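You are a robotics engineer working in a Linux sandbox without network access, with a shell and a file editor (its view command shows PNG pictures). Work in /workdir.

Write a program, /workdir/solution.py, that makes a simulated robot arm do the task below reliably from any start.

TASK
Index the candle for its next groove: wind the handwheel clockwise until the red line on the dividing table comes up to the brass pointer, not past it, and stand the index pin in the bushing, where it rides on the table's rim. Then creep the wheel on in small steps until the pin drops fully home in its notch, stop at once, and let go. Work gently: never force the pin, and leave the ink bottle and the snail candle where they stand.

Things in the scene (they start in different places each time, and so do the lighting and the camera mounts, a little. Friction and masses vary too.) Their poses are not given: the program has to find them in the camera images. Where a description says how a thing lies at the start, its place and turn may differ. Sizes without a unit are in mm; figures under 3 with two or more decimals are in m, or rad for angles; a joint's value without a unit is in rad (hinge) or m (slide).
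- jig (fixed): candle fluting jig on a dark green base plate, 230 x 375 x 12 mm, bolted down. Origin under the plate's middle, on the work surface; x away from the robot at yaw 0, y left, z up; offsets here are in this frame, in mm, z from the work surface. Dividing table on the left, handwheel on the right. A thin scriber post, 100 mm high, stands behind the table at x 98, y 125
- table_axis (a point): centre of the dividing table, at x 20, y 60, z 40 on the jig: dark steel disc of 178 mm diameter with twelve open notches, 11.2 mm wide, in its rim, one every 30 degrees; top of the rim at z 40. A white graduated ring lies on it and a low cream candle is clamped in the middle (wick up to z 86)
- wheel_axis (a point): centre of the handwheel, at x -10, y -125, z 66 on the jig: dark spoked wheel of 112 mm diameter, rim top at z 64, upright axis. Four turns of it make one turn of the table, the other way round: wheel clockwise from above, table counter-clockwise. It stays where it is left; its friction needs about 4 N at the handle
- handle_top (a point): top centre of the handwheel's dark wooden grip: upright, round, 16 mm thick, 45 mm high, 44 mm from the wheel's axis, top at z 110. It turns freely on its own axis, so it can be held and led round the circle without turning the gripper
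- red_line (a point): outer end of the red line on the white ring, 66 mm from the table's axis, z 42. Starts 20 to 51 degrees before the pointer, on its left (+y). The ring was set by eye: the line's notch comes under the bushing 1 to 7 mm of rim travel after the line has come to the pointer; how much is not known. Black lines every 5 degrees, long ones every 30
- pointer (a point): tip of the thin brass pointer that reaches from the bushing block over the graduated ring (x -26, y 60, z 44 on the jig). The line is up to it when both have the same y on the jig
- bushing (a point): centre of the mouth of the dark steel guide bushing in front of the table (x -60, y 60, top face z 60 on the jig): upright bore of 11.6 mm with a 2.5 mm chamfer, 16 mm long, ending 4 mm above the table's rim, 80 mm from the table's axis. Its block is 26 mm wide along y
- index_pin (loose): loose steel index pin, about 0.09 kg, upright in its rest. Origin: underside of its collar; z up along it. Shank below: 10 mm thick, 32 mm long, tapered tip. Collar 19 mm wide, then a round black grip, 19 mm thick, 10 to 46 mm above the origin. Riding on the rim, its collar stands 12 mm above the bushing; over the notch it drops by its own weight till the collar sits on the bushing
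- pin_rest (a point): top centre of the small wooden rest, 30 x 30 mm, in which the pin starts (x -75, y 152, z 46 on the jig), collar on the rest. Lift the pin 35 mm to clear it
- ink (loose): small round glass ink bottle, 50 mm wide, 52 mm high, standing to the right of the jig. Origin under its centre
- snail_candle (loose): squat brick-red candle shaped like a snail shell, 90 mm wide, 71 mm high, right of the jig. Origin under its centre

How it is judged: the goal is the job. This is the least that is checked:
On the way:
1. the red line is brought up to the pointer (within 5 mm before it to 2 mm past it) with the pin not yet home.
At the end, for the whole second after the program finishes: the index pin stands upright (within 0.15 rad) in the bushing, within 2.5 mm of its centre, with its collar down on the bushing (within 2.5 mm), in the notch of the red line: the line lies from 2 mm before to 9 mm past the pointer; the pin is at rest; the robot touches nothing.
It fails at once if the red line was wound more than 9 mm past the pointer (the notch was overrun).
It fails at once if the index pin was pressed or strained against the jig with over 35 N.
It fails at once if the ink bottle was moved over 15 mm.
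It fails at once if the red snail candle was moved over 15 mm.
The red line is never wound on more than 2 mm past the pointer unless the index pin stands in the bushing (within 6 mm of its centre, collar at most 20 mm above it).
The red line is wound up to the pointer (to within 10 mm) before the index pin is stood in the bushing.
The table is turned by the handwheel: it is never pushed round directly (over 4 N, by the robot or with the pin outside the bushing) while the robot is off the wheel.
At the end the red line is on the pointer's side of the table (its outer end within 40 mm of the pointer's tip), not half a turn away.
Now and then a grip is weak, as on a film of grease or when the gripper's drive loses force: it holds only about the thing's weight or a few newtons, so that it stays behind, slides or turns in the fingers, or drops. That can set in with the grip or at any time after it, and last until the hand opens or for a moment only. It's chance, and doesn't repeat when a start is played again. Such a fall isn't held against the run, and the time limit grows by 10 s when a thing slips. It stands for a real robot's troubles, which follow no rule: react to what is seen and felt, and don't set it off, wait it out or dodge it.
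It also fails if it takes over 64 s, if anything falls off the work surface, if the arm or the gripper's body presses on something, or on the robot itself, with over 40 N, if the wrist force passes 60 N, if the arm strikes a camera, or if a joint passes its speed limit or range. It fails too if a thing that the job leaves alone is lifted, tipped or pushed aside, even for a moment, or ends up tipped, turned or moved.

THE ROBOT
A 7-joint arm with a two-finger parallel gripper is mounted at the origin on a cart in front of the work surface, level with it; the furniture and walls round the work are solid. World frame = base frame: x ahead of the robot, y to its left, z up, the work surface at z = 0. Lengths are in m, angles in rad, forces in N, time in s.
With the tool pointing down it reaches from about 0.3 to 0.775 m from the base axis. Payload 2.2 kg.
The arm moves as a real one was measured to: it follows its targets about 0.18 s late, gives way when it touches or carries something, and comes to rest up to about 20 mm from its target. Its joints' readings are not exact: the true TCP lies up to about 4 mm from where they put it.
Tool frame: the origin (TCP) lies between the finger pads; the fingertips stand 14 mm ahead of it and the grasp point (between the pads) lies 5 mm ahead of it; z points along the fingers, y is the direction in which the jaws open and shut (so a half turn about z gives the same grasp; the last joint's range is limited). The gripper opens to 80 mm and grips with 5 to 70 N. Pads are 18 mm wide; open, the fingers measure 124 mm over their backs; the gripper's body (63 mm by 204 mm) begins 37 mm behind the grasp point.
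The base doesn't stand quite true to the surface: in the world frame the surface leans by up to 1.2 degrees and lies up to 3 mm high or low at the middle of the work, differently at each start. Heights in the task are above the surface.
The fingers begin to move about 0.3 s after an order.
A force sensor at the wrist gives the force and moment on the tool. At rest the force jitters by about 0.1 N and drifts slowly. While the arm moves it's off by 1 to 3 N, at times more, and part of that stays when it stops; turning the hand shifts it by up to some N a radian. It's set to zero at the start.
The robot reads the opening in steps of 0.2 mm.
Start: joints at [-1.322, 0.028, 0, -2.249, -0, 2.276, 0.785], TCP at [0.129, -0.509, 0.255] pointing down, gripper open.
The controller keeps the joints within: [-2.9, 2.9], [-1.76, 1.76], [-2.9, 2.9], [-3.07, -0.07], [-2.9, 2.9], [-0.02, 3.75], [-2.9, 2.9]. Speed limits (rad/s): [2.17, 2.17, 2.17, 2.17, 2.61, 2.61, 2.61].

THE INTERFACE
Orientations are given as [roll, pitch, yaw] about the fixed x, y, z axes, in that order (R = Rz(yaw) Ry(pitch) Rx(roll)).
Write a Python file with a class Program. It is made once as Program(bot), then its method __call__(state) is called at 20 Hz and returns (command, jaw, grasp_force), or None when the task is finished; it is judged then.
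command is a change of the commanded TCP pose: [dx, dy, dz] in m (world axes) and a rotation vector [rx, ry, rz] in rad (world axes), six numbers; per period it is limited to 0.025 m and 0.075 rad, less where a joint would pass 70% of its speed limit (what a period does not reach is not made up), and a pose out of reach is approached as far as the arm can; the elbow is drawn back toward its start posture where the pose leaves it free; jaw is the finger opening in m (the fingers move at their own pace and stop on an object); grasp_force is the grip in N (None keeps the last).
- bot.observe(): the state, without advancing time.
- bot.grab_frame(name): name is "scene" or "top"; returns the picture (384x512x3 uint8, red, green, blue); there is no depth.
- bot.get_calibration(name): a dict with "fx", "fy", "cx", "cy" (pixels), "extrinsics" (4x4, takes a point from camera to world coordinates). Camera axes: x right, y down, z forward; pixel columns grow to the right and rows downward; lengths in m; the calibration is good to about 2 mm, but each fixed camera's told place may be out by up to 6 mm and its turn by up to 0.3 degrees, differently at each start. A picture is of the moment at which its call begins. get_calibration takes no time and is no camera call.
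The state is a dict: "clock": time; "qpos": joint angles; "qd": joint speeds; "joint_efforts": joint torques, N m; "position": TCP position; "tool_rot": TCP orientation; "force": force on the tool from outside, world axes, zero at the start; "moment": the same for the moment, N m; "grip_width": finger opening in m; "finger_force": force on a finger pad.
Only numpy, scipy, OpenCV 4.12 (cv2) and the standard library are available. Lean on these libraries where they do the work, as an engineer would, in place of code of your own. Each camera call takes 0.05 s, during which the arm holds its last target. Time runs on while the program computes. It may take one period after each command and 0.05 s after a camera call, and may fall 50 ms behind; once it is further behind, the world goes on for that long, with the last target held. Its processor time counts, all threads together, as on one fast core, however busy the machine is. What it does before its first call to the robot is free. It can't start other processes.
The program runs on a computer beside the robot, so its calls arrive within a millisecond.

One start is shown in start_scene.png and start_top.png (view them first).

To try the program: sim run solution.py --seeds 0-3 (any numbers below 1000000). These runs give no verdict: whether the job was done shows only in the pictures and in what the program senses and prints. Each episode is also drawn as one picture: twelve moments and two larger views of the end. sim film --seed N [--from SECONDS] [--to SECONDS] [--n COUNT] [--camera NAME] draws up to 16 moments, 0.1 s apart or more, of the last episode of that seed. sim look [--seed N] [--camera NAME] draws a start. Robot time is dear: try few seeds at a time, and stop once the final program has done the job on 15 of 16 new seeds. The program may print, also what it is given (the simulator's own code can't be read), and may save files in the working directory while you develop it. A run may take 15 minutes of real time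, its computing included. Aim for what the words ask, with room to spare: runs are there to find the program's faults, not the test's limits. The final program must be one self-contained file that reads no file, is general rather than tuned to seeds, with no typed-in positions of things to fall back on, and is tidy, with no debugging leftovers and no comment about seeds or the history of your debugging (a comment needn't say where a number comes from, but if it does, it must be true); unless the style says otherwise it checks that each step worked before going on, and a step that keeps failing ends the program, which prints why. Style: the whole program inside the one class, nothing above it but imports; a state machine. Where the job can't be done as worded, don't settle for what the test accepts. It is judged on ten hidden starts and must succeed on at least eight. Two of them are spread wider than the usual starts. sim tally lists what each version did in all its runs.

View /workdir/start_scene.png

View /workdir/start_top.png

```bash
cd /workdir; ls -la; sim --help; sim run --help; sim look --help; sim film --help; nproc; python3 -c "import cv2,scipy;print(cv2.__version__,scipy.__version__)"
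```

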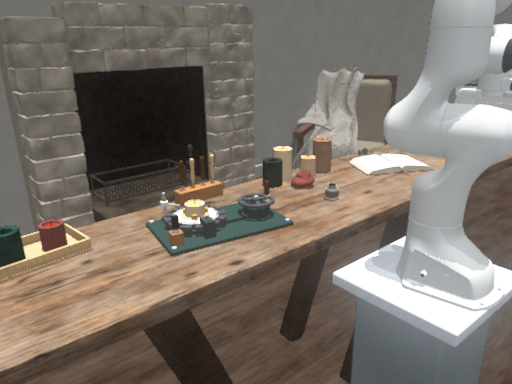

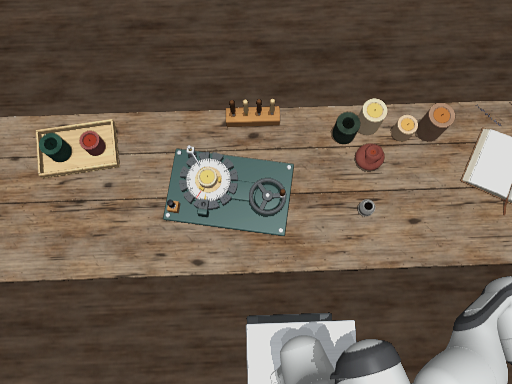

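```text
total 548
drwxr-xr-x  3 agent agent   4096 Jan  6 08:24 .
drwxr-xr-x 23 root  root    4096 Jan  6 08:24 ..
drwxr-xr-x  2 agent agent   4096 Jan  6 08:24 pics
-rw-r--r--  1 agent agent 286198 Jan  1  1970 start_scene.png
-rw-r--r--  1 agent agent 258638 Jan  1  1970 start_top.png
usage: sim [-h] {run,look,film,tally} ...

positional arguments:
  {run,look,film,tally}

options:
  -h, --help            show this help message and exit
usage: sim run [-h] [--seeds SEEDS] [--film] program

positional arguments:
  program

options:
  -h, --help     show this help message and exit
  --seeds SEEDS
  --film
usage: sim look [-h] [--seed SEED] [--camera CAMERA]

options:
  -h, --help       show this help message and exit
  --seed SEED
  --camera CAMERA
usage: sim film [-h] [--seed SEED] [--from START] [--to STOP] [--n N]
                [--camera CAMERA]

options:
  -h, --help       show this help message and exit
  --seed SEED
  --from START
  --to STOP
  --n N
  --camera CAMERA
4
4.12.0 1.16.1
```

```bash
cd /workdir; mkdir -p data; cat > grab.py <<'E'
import numpy as np, pickle, os, glob
class Program:
    def __init__(s,bot):
        s.bot=bot
    def __call__(s,st):
        n=len(glob.glob('data/s*.pkl'))
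        d={k:(s.bot.grab_frame(k),s.bot.get_calibration(k)) for k in('scene','top')}
        d['top2']=s.bot.grab_frame('top')
        d['st']=st
        pickle.dump(d,open('data/s%02d.pkl'%n,'wb'))
        if n==0: print(st,d['scene'][1],d['top'][1])
        return None
E
time sim run grab.py --seeds 0-0; ls data pics; sim look --seed 1 --camera top; ls pics; sim tally
```

```text
seed 0: ran (1.45 s)
  peaks (forces smoothed over 0.04 s; joint_speed as a share of its limit): {'wrist_N': 0.05, 'joint_speed': 0.0}
  printed:
    {'clock': 0.0, 'qpos': array([-1.32210216e+00,  2.75683241e-02,  1.04018993e-04, -2.25264462e+00,
           -7.31859924e-08,  2.27659484e+00,  7.85403910e-01]), 'qd': array([-0.00238301, -0.00060463, -0.00174814, -0.00021588,  0.00098607,
            0.00363165,  0.00080219]), 'joint_efforts': array([ -0.07366196, -29.192323  ,  -0.04211666,  21.5926555 ,
             0.481031  ,   2.45472425,   0.02944531]), 'position': array([ 0.12891421, -0.50741132,  0.25315076]), 'tool_rot': array([-3.14158987,  0.0036181 , -1.32200503]), 'force': array([0., 0., 0.]), 'moment': array([-0.00243106, -0.0015725 , -0.00365671]), 'finger_force': 0.0, 'grip_width': 0.08058499999999999} {'fx': 430.275326872531, 'fy': 430.275326872531, 'cx': 257.13868144747653, 'cy': 194.02705898248433, 'extrinsics': array([[-0.63856334, -0.23366183,  0.73323871, -0.43560943],
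           [-0.76879492,  0.23642135, -0.59418795,  0.83305671],
           [-0.03451424, -0.94313684, -0.33060803,  0.50863981],
           [ 0.        ,  0.        ,  0.        ,  1.        ]])} {'fx': 508.8500849418742, 'fy': 508.8500849418742, 'cx': 264.4103455476387, 'cy': 193.75094001439322, 'extrinsics': array([[-0.00341675, -0.9767103 ,  0.21453513,  0.21345634],
           [-0.99994428,  0.00547981,  0.00902241,  0.09607024],
           [-0.00998789, -0.21449235, -0.9766746 ,  1.54147864],
           [ 0.        ,  0.        ,  0.        ,  1.        ]])}
1 run
data:
s00.pkl

pics:
picture: /workdir/pics/look_1.png
look_1.png
version 1, grab.py: 1 runs, on seeds 0; peak wrist force 0 N, highest fall 0 mm, largest shift of a thing to be left alone 0 mm
The program as it stands hasn't run.

real	0m5.304s
user	0m0.019s
sys	0m0.011s
```

```bash
cd /workdir; sim run grab.py --seeds 1-9 | grep -c ran; cat > v.py <<'E'
import pickle,cv2,numpy as np,glob
T=[];S=[]
for f in sorted(glob.glob('data/s*.pkl')):
    d=pickle.load(open(f,'rb'))
    T.append(d['top'][0][...,::-1]);S.append(d['scene'][0][...,::-1])
    print(d['top'][1]['extrinsics'][:3,3].round(3),d['top'][1]['fx'],d['scene'][1]['extrinsics'][:3,3].round(3),np.std(d['top'][0].astype(float)-d['top2']))
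cv2.imwrite('pics/tops.png',np.vstack([np.hstack(T[i*3:i*3+3]) for i in range(3)]))
cv2.imwrite('pics/scenes.png',np.vstack([np.hstack(S[i*3:i*3+3]) for i in range(3)]))
E
python3 v.py
```

View /workdir/pics/tops.png

View /workdir/pics/scenes.png

```text
9
[0.213 0.096 1.541] 508.8500849418742 [-0.436  0.833  0.509] 0.694471977484048
[0.233 0.106 1.537] 508.8500849418742 [-0.418  0.863  0.533] 0.7341178636614782
[0.199 0.11  1.555] 508.8500849418742 [-0.447  0.859  0.523] 0.7083319623521318
[0.208 0.107 1.562] 508.8500849418742 [-0.433  0.874  0.505] 0.71716859850958
Traceback (most recent call last):
  File "/workdir/v.py", line 7, in <module>
    cv2.imwrite('pics/tops.png',np.vstack([np.hstack(T[i*3:i*3+3]) for i in range(3)]))
                                           ~~~~~~~~~^^^^^^^^^^^^^^
ValueError: need at least one array to concatenate
```

```text
The path /workdir/pics/tops.png does not exist. Please provide a valid path.
```

```text
The path /workdir/pics/scenes.png does not exist. Please provide a valid path.
```

```bash
cd /workdir; rm data/*; sed -i "s|n=len(glob.glob('data/s\*.pkl'))|n=int(abs(s.bot.get_calibration('top')['extrinsics'][0,3])*1e6); print(n)|; s|if n==0:.*||" grab.py; sim run grab.py --seeds 0-8 | grep -v peaks | tr '\n' ' '; python3 v.py
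```

View /workdir/pics/tops.png

View /workdir/pics/scenes.png

```text
seed 0: ran (1.45 s)   printed:     213456 seed 1: ran (1.45 s)   printed:     238144 seed 2: ran (1.45 s)   printed:     193472 seed 3: ran (1.45 s)   printed:     183373 seed 4: ran (1.45 s)   printed:     232903 seed 5: ran (1.45 s)   printed:     189889 seed 6: ran (1.45 s)   printed:     219398 seed 7: ran (1.45 s)   printed:     199679 seed 8: ran (1.45 s)   printed:     198992 9 run [0.183 0.086 1.549] 508.8500849418742 [-0.441  0.847  0.493] 0.7042839163722715
[0.19  0.074 1.56 ] 508.8500849418742 [-0.429  0.858  0.511] 0.7232565225343142
[0.193 0.073 1.561] 508.8500849418742 [-0.442  0.831  0.512] 0.6974447810014258
[0.199 0.11  1.555] 508.8500849418742 [-0.447  0.859  0.523] 0.7083319623521318
[0.2   0.087 1.529] 508.8500849418742 [-0.454  0.837  0.499] 0.7551105527600473
[0.213 0.096 1.541] 508.8500849418742 [-0.436  0.833  0.509] 0.694471977484048
[0.219 0.077 1.568] 508.8500849418742 [-0.41   0.865  0.541] 0.754321978371625
[0.233 0.106 1.537] 508.8500849418742 [-0.418  0.863  0.533] 0.7341178636614782
[0.238 0.104 1.539] 508.8500849418742 [-0.411  0.858  0.515] 0.7092655349174221
```

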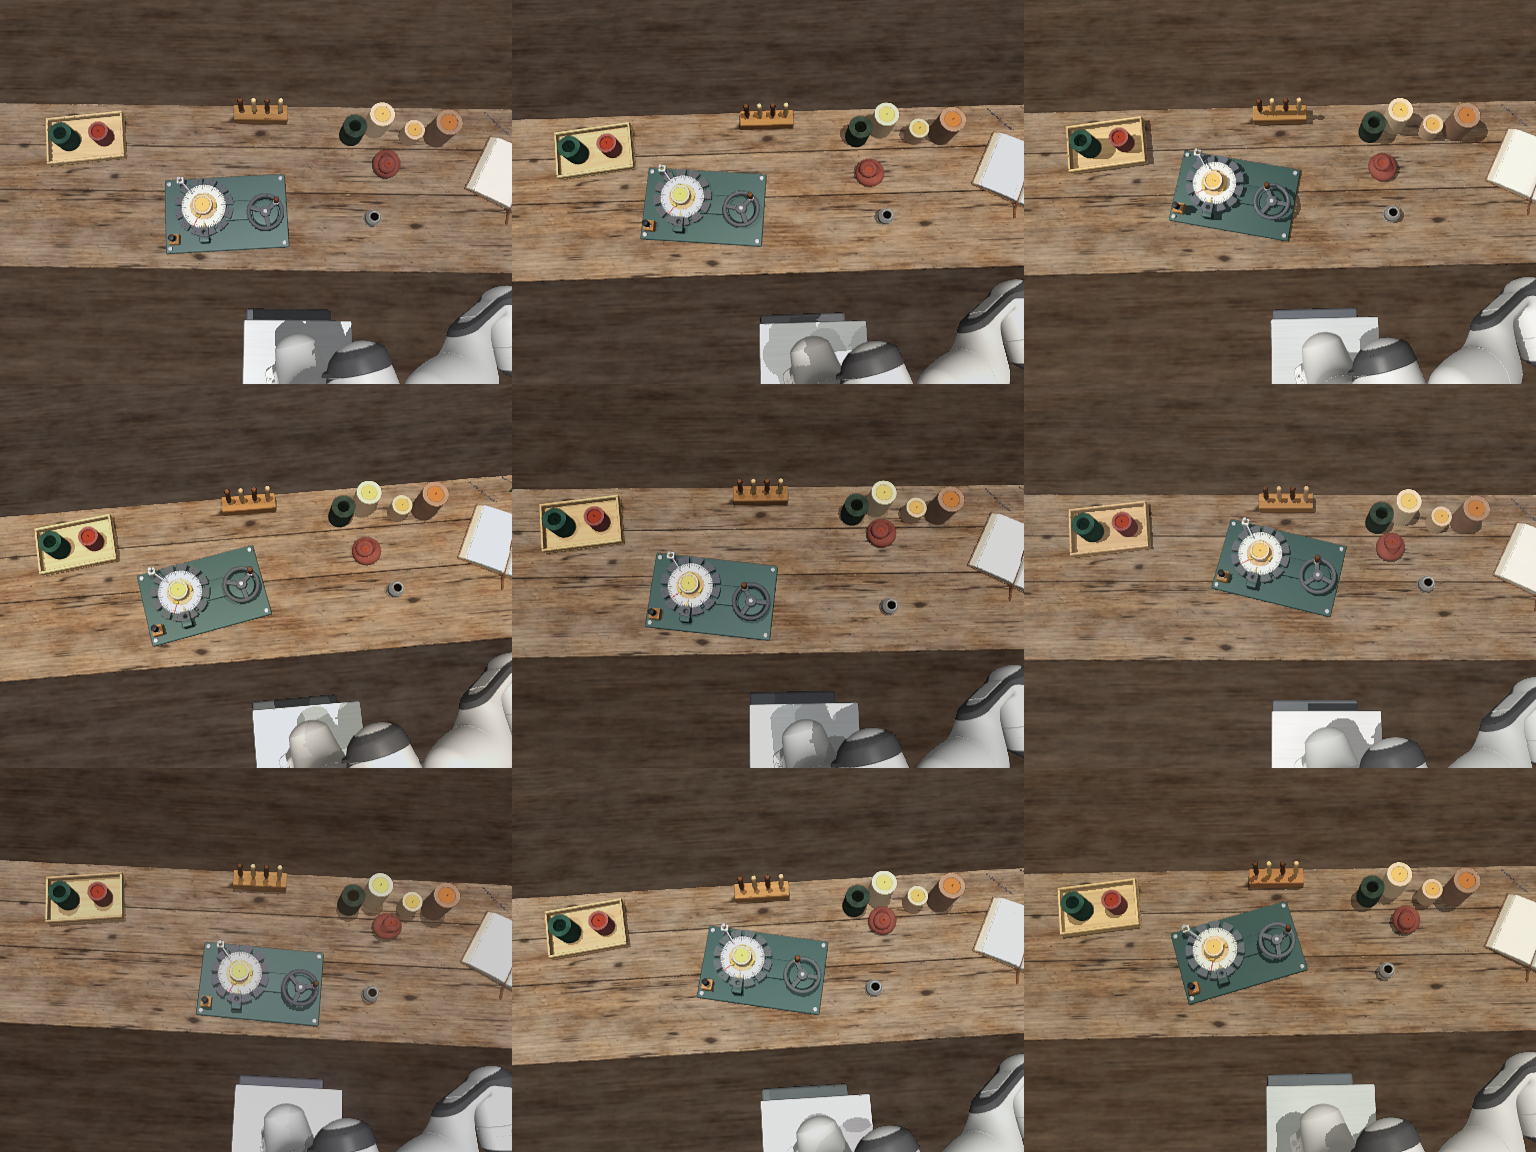

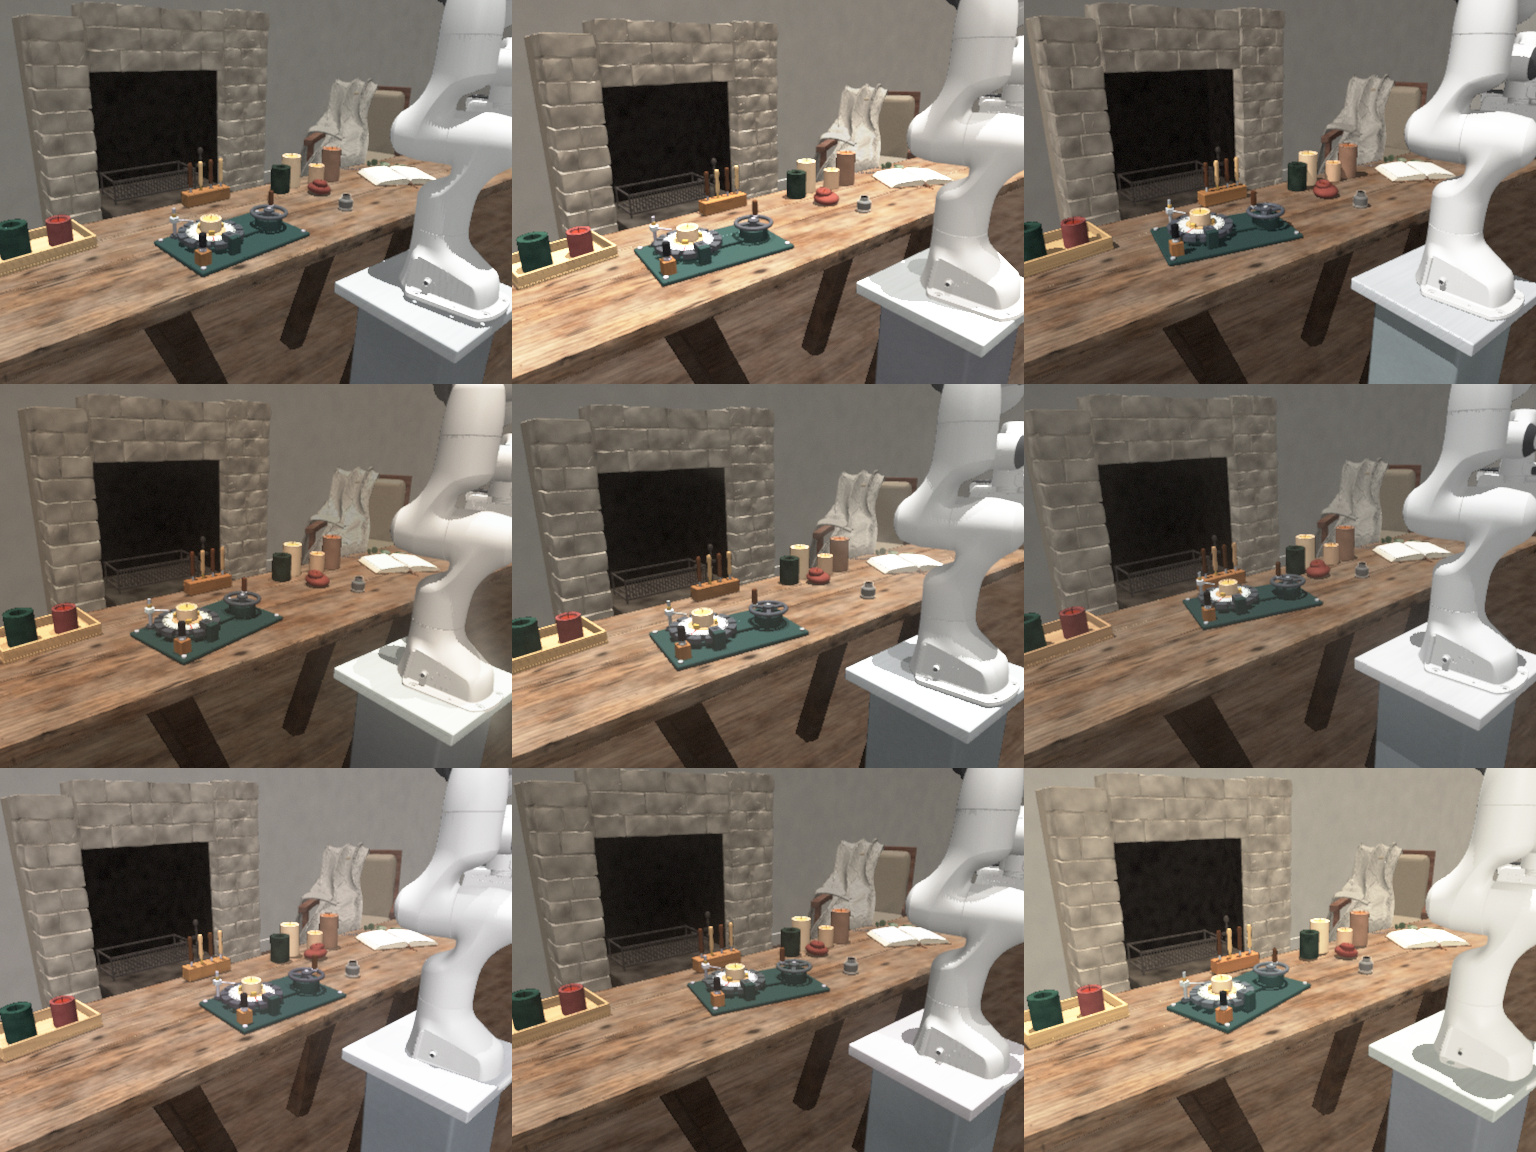

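```bash
cd /workdir; cat > v2.py <<'E'
import pickle,cv2,numpy as np,glob
T=[];S=[]
def crop(im,w,h,k):
    a=im.astype(int);m=((a[...,1]-a[...,0]>12)&(a[...,1]>=a[...,2]-3)).astype(np.uint8)
    n,l,s,c=cv2.connectedComponentsWithStats(cv2.morphologyEx(m,cv2.MORPH_CLOSE,np.ones((5,5))));i=1+np.argmax(s[1:,4])
    x=s[i,0]+s[i,2]//2;y=s[i,1]+s[i,3]//2-(10 if h<100 else 0)
    return cv2.resize(im[y-h//2:y+h//2,x-w//2:x+w//2,::-1],None,fx=k,fy=k,interpolation=cv2.INTER_CUBIC)
for f in sorted(glob.glob('data/s*.pkl')):
    d=pickle.load(open(f,'rb'))
    T.append(crop(d['top'][0],144,110,6));S.append(crop(d['scene'][0],170,96,5))
cv2.imwrite('pics/tops.png',np.vstack([np.hstack([T[0],T[2]]),np.hstack([T[5],T[6]])]))
cv2.imwrite('pics/scenes.png',np.vstack([np.hstack([S[0],S[2]]),np.hstack([S[5],S[3]])]))
E
python3 v2.py
```

View /workdir/pics/tops.png

View /workdir/pics/scenes.png

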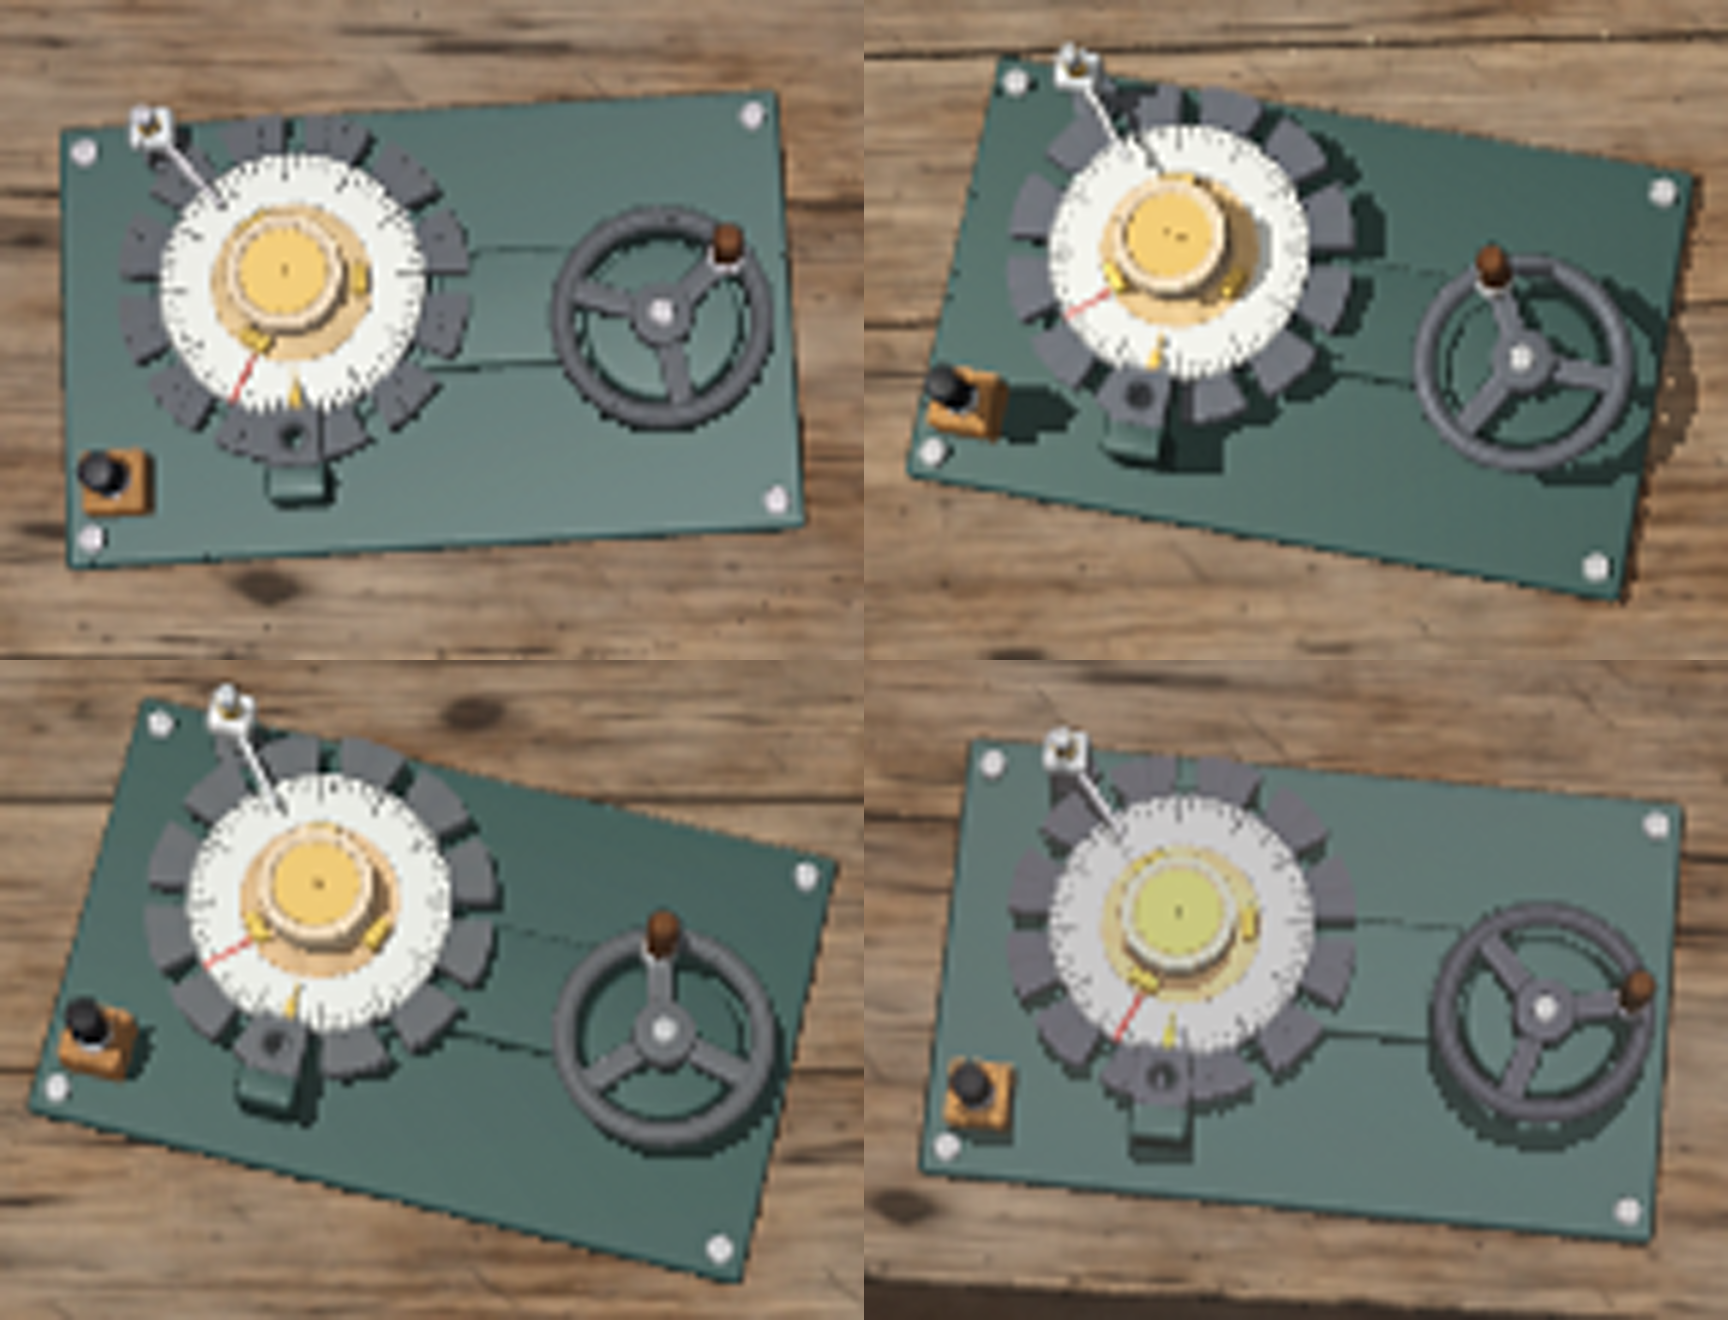

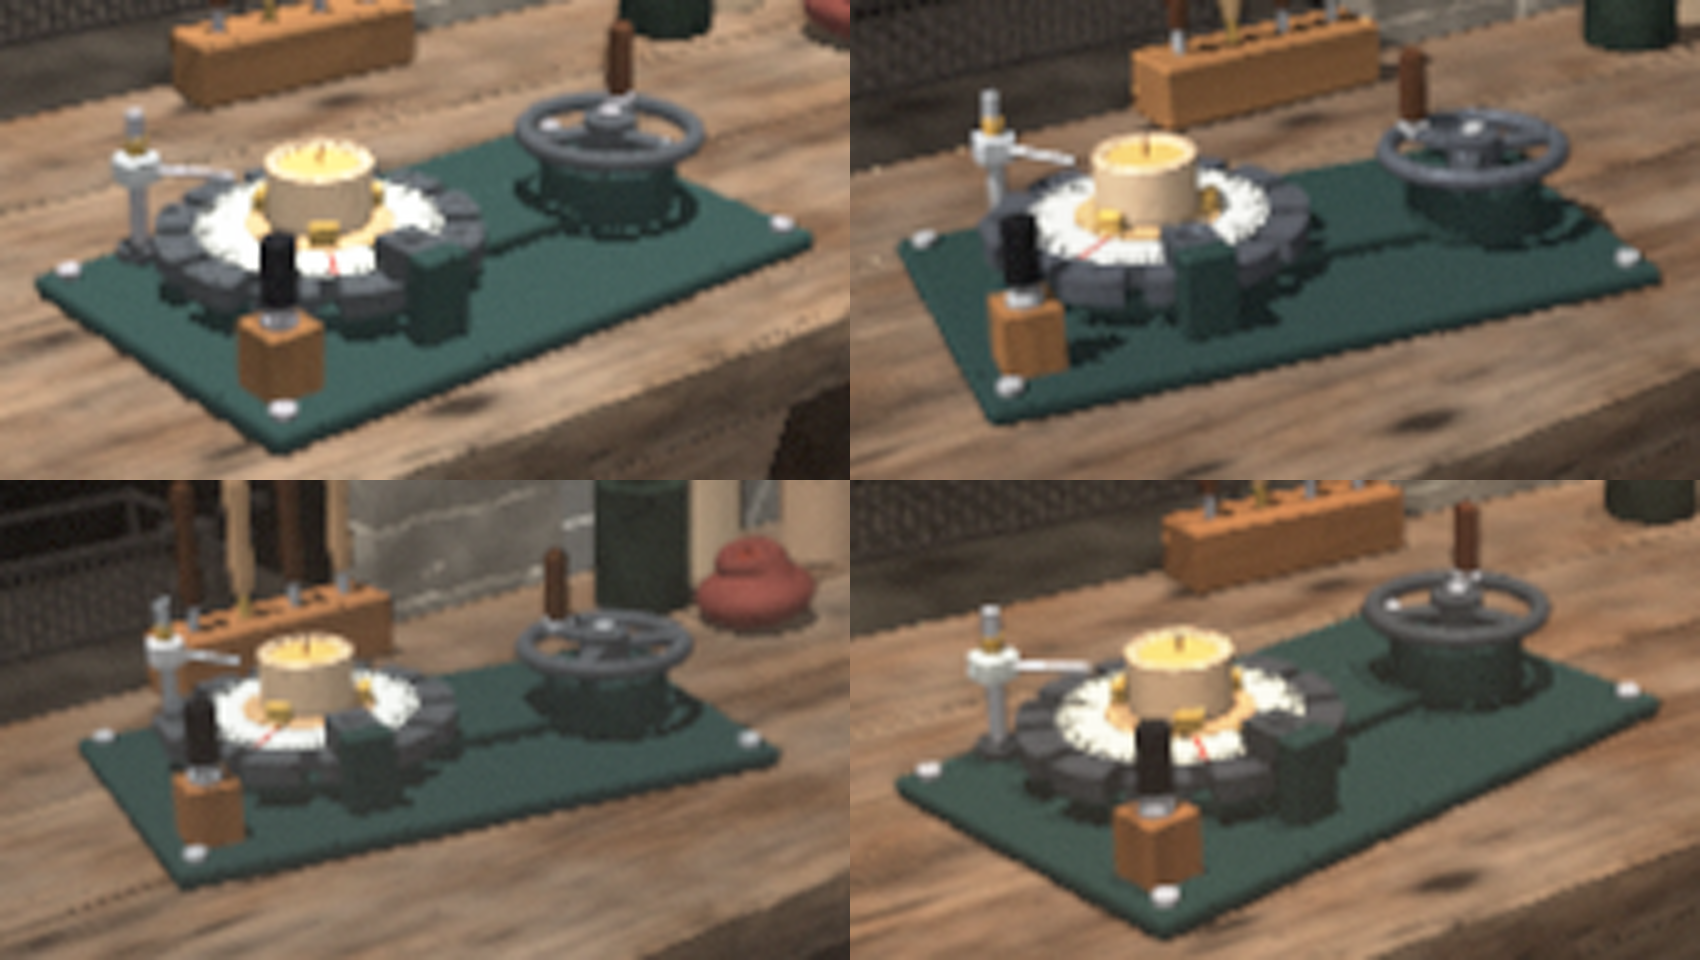

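```bash
cd /workdir; cat > perc.py <<'E'
import numpy as np, cv2, pickle, glob, time
from scipy.optimize import least_squares
from scipy.spatial.transform import Rotation as Rot
from scipy import ndimage
class P:
    MARKS=np.array([[103,175.5,15],[-103,175.5,15],[-103,-175.5,15],[103,-175.5,15],[-10,-125,69]])*1e-3
    @staticmethod
    def pose(v):
        T=np.eye(4);T[:3,:3]=Rot.from_rotvec(v[3:]).as_matrix();T[:3,3]=v[:3];return T
    def project(s,name,pts,T=None):
        c=s.cal[name];T=s.view[name] if T is None else T
        p=np.asarray(pts)@T[:3,:3].T+T[:3,3]
        return p[...,:2]/p[...,2:]*[c['fx'],c['fy']]+[c['cx'],c['cy']]
    def backp(s,name,uv,z,T):
        c=s.cal[name];uv=np.asarray(uv,float)
        d=np.c_[(uv-[c['cx'],c['cy']])/[c['fx'],c['fy']],np.ones(len(uv))]@T[:3,:3].T
        return T[:3,3]+d*((z-T[2,3])/d[:,2])[:,None]
    def marks(s,name,img,T,reach):
        g=img.min(2).astype(np.float32)
        hat=cv2.morphologyEx(g,cv2.MORPH_TOPHAT,np.ones((7,7)))
        blob=cv2.GaussianBlur(hat,(0,0),1.2)
        uv=s.project(name,s.MARKS,T)
        r=np.arange(-reach,reach+1);sh=np.stack(np.meshgrid(r,r),-1).reshape(-1,1,2)
        q=uv+sh
        sc=np.sqrt(ndimage.map_coordinates(blob,[q[...,1],q[...,0]],order=1)).sum(1)
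        out=[]
        for p in q[np.argmax(sc)]:
            for _ in range(3):
                x,y=np.round(p).astype(int);X,Y=np.meshgrid(np.arange(x-4,x+5),np.arange(y-4,y+5))
                w=g[Y,X];bg=np.median(w);top=w[2:7,2:7].max()
                k=np.clip((w-bg)/max(top-bg,1)-.3,0,.5)*(np.hypot(X-p[0],Y-p[1])<3.6)+1e-9
                p=np.array([(k*X).sum(),(k*Y).sum()])/k.sum()
            out.append(p if top-bg>40 else [np.nan]*2)
        return np.array(out)
    def locate(s,im):
        a=cv2.GaussianBlur(im['top'],(3,3),0).astype(int)
        m=((a[...,1]-a[...,0]>6)&(a[...,1]-a[...,2]>-6)).astype(np.uint8)
        m=cv2.morphologyEx(m,cv2.MORPH_CLOSE,np.ones((3,3)))
        best=None
        for c in cv2.findContours(m,cv2.RETR_EXTERNAL,cv2.CHAIN_APPROX_SIMPLE)[0]:
            if cv2.contourArea(c)<1500: continue
            p=s.backp('top',c[:,0],.012,s.cal['top']['extrinsics'])
            (x,y),(w,h),ang=cv2.minAreaRect(p[:,:2].astype(np.float32))
            if w>h:w,h,ang=h,w,ang+90
            e=abs(w-.23)+abs(h-.375)
            if best is None or e<best[0]:best=(e,x,y,np.radians((ang+90)%180-90))
        j0=np.array([best[1],best[2],0,0,0,best[3]])
        def views(v):
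            J=s.pose(np.r_[v[:3],v[3:5],0])@s.pose([0,0,0,0,0,v[5]])
            return J,{n:np.linalg.inv(s.cal[n]['extrinsics']@s.pose(v[6+6*i:12+6*i]))@J for i,n in enumerate(('top','scene'))}
        v0=np.r_[j0,np.zeros(12)]
        V=views(v0)[1]
        seen={n:s.marks(n,im[n],V[n],r) for n,r in(('top',4),('scene',9))}
        seen['scene'][3]=np.nan
        sig=np.r_[1,1,.003,.01,.01,1,[.003]*3,[.0025]*3,[.003]*3,[.0025]*3]
        def res(v):
            V=views(v)[1]
            return np.r_[np.nan_to_num(np.concatenate([(s.project(n,s.MARKS,V[n])-seen[n]).ravel() for n in seen]))/.25,(v-v0)/sig]
        r=least_squares(res,v0,x_scale=.003,loss='soft_l1',f_scale=2)
        s.J,s.view=views(r.x);s.seen=seen;s.r=r
        return best,r
if __name__=='__main__':
    np.set_printoptions(precision=2,suppress=True,linewidth=200)
    R=[];T=[]
    for f in sorted(glob.glob('data/s*.pkl')):
        d=pickle.load(open(f,'rb'));p=P();p.cal={k:d[k][1] for k in('top','scene')}
        t=time.time();b,r=p.locate({k:d[k][0] for k in('top','scene')});t=time.time()-t
        print(round(t,2),np.array(b)*1e3,r.x[:6]*1e3);print('   ',r.fun[:20]*.25);R.append(r.fun[:20]*.25)
        g=np.mgrid[130:-130:-.5,200:-200:-.5]*1e-3
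        for z,l in((.042,T),):
            uv=p.project('top',np.stack([g[0],g[1],0*g[0]+z],-1)).astype(np.float32)
            l.append(cv2.remap(d['top'][0],uv[...,0],uv[...,1],cv2.INTER_LINEAR).astype(float))
    print(np.mean(R,0));print(np.std(R,0))
    m=np.mean(T,0)[...,::-1].astype(np.uint8).copy()
    for x,y in((20,60),(-26,60)):cv2.circle(m,(int((200-y)*2),int((130-x)*2)),2,(255,0,0),-1)
    cv2.circle(m,(280,220),134,(255,0,0),1)
    cv2.imwrite('pics/mean.png',cv2.resize(m,None,fx=2,fy=2))
E
python3 perc.py
```

View /workdir/pics/mean.png

```text
0.06 [  5.52 466.15 215.53  71.32] [482.8  215.84  -9.51  -2.32 -13.78  68.61]
    [-0.01 -0.53 -0.19  0.43 -0.09  0.46 -0.14 -0.35  0.86 -0.1  -0.22  0.12  0.04 -0.05  0.16 -0.3   0.    0.    0.02  0.26]
0.04 [  5.27 509.68 322.21 -96.28] [527.4  320.46  -5.82   8.4    6.75 -95.01]
    [ 0.05 -0.27 -0.33  0.64 -0.07  0.43 -0.07 -0.58  0.77 -0.21  0.05 -0.1  -0.28  0.21 -0.   -0.5   0.    0.    0.25  0.35]
0.03 [   2.23  535.49  266.87 -202.82] [ 544.46  265.15   -9.69   13.91    1.81 -200.08]
    [ 0.06 -0.33 -0.2   0.41 -0.29  0.37 -0.03 -0.49  0.98 -0.03 -0.07  0.04 -0.14  0.14 -0.22 -0.38  0.    0.    0.65  0.12]
0.04 [  6.55 506.66 279.28 182.19] [526.28 275.84  -6.5   -9.37   7.49 180.65]
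    [-0.09 -0.31 -0.07  0.57 -0.02  0.59 -0.22 -0.4   0.78 -0.33 -0.21 -0.01 -0.04  0.05  0.03 -0.29  0.    0.    0.24  0.29]
0.04 [   2.11  473.93  271.4  -127.14] [ 482.37  266.96   -7.35   14.53   -2.39 -125.44]
    [ 0.15 -0.4  -0.35  0.45 -0.2   0.48 -0.07 -0.42  1.01 -0.1  -0.14  0.11 -0.02  0.1  -0.18 -0.18  0.    0.    0.38 -0.03]
0.03 [   3.46  584.84  139.27 -244.87] [ 593.59  130.68   -7.59   11.37    9.93 -244.93]
    [ 0.02 -0.44 -0.23  0.34 -0.15  0.21 -0.07 -0.38  1.06  0.13 -0.07  0.06 -0.15  0.14 -0.2  -0.29  0.    0.    0.53  0.06]
0.03 [  5.91 457.44  98.63 -40.95] [473.88  94.97  -4.38   1.08  16.1  -42.51]
    [ 0.06 -0.38 -0.28  0.31 -0.15  0.36 -0.08 -0.37  1.01 -0.04 -0.26  0.02  0.07  0.12 -0.14 -0.14  0.    0.    0.37  0.04]
0.04 [   6.99  531.64  131.06 -209.35] [ 550.8   124.6    -7.33   -8.09   17.54 -208.9 ]
    [ 0.03 -0.32 -0.28  0.44 -0.03  0.37 -0.14 -0.49  0.85 -0.09 -0.07 -0.01 -0.24  0.08 -0.09 -0.15  0.    0.    0.63  0.13]
0.03 [  7.81 548.4  246.9  270.71] [572.01 236.18 -13.2   -2.42  15.18 270.65]
    [-0.13 -0.37 -0.01  0.48  0.04  0.37 -0.3  -0.33  0.85 -0.16 -0.34 -0.   -0.    0.08  0.24 -0.25  0.    0.    0.05  0.17]
[ 0.02 -0.37 -0.21  0.45 -0.11  0.41 -0.12 -0.42  0.91 -0.11 -0.15  0.03 -0.08  0.09 -0.04 -0.28  0.    0.    0.35  0.16]
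[0.08 0.07 0.11 0.1  0.1  0.1  0.08 0.08 0.1  0.12 0.11 0.06 0.12 0.07 0.15 0.11 0.   0.   0.22 0.12]
```

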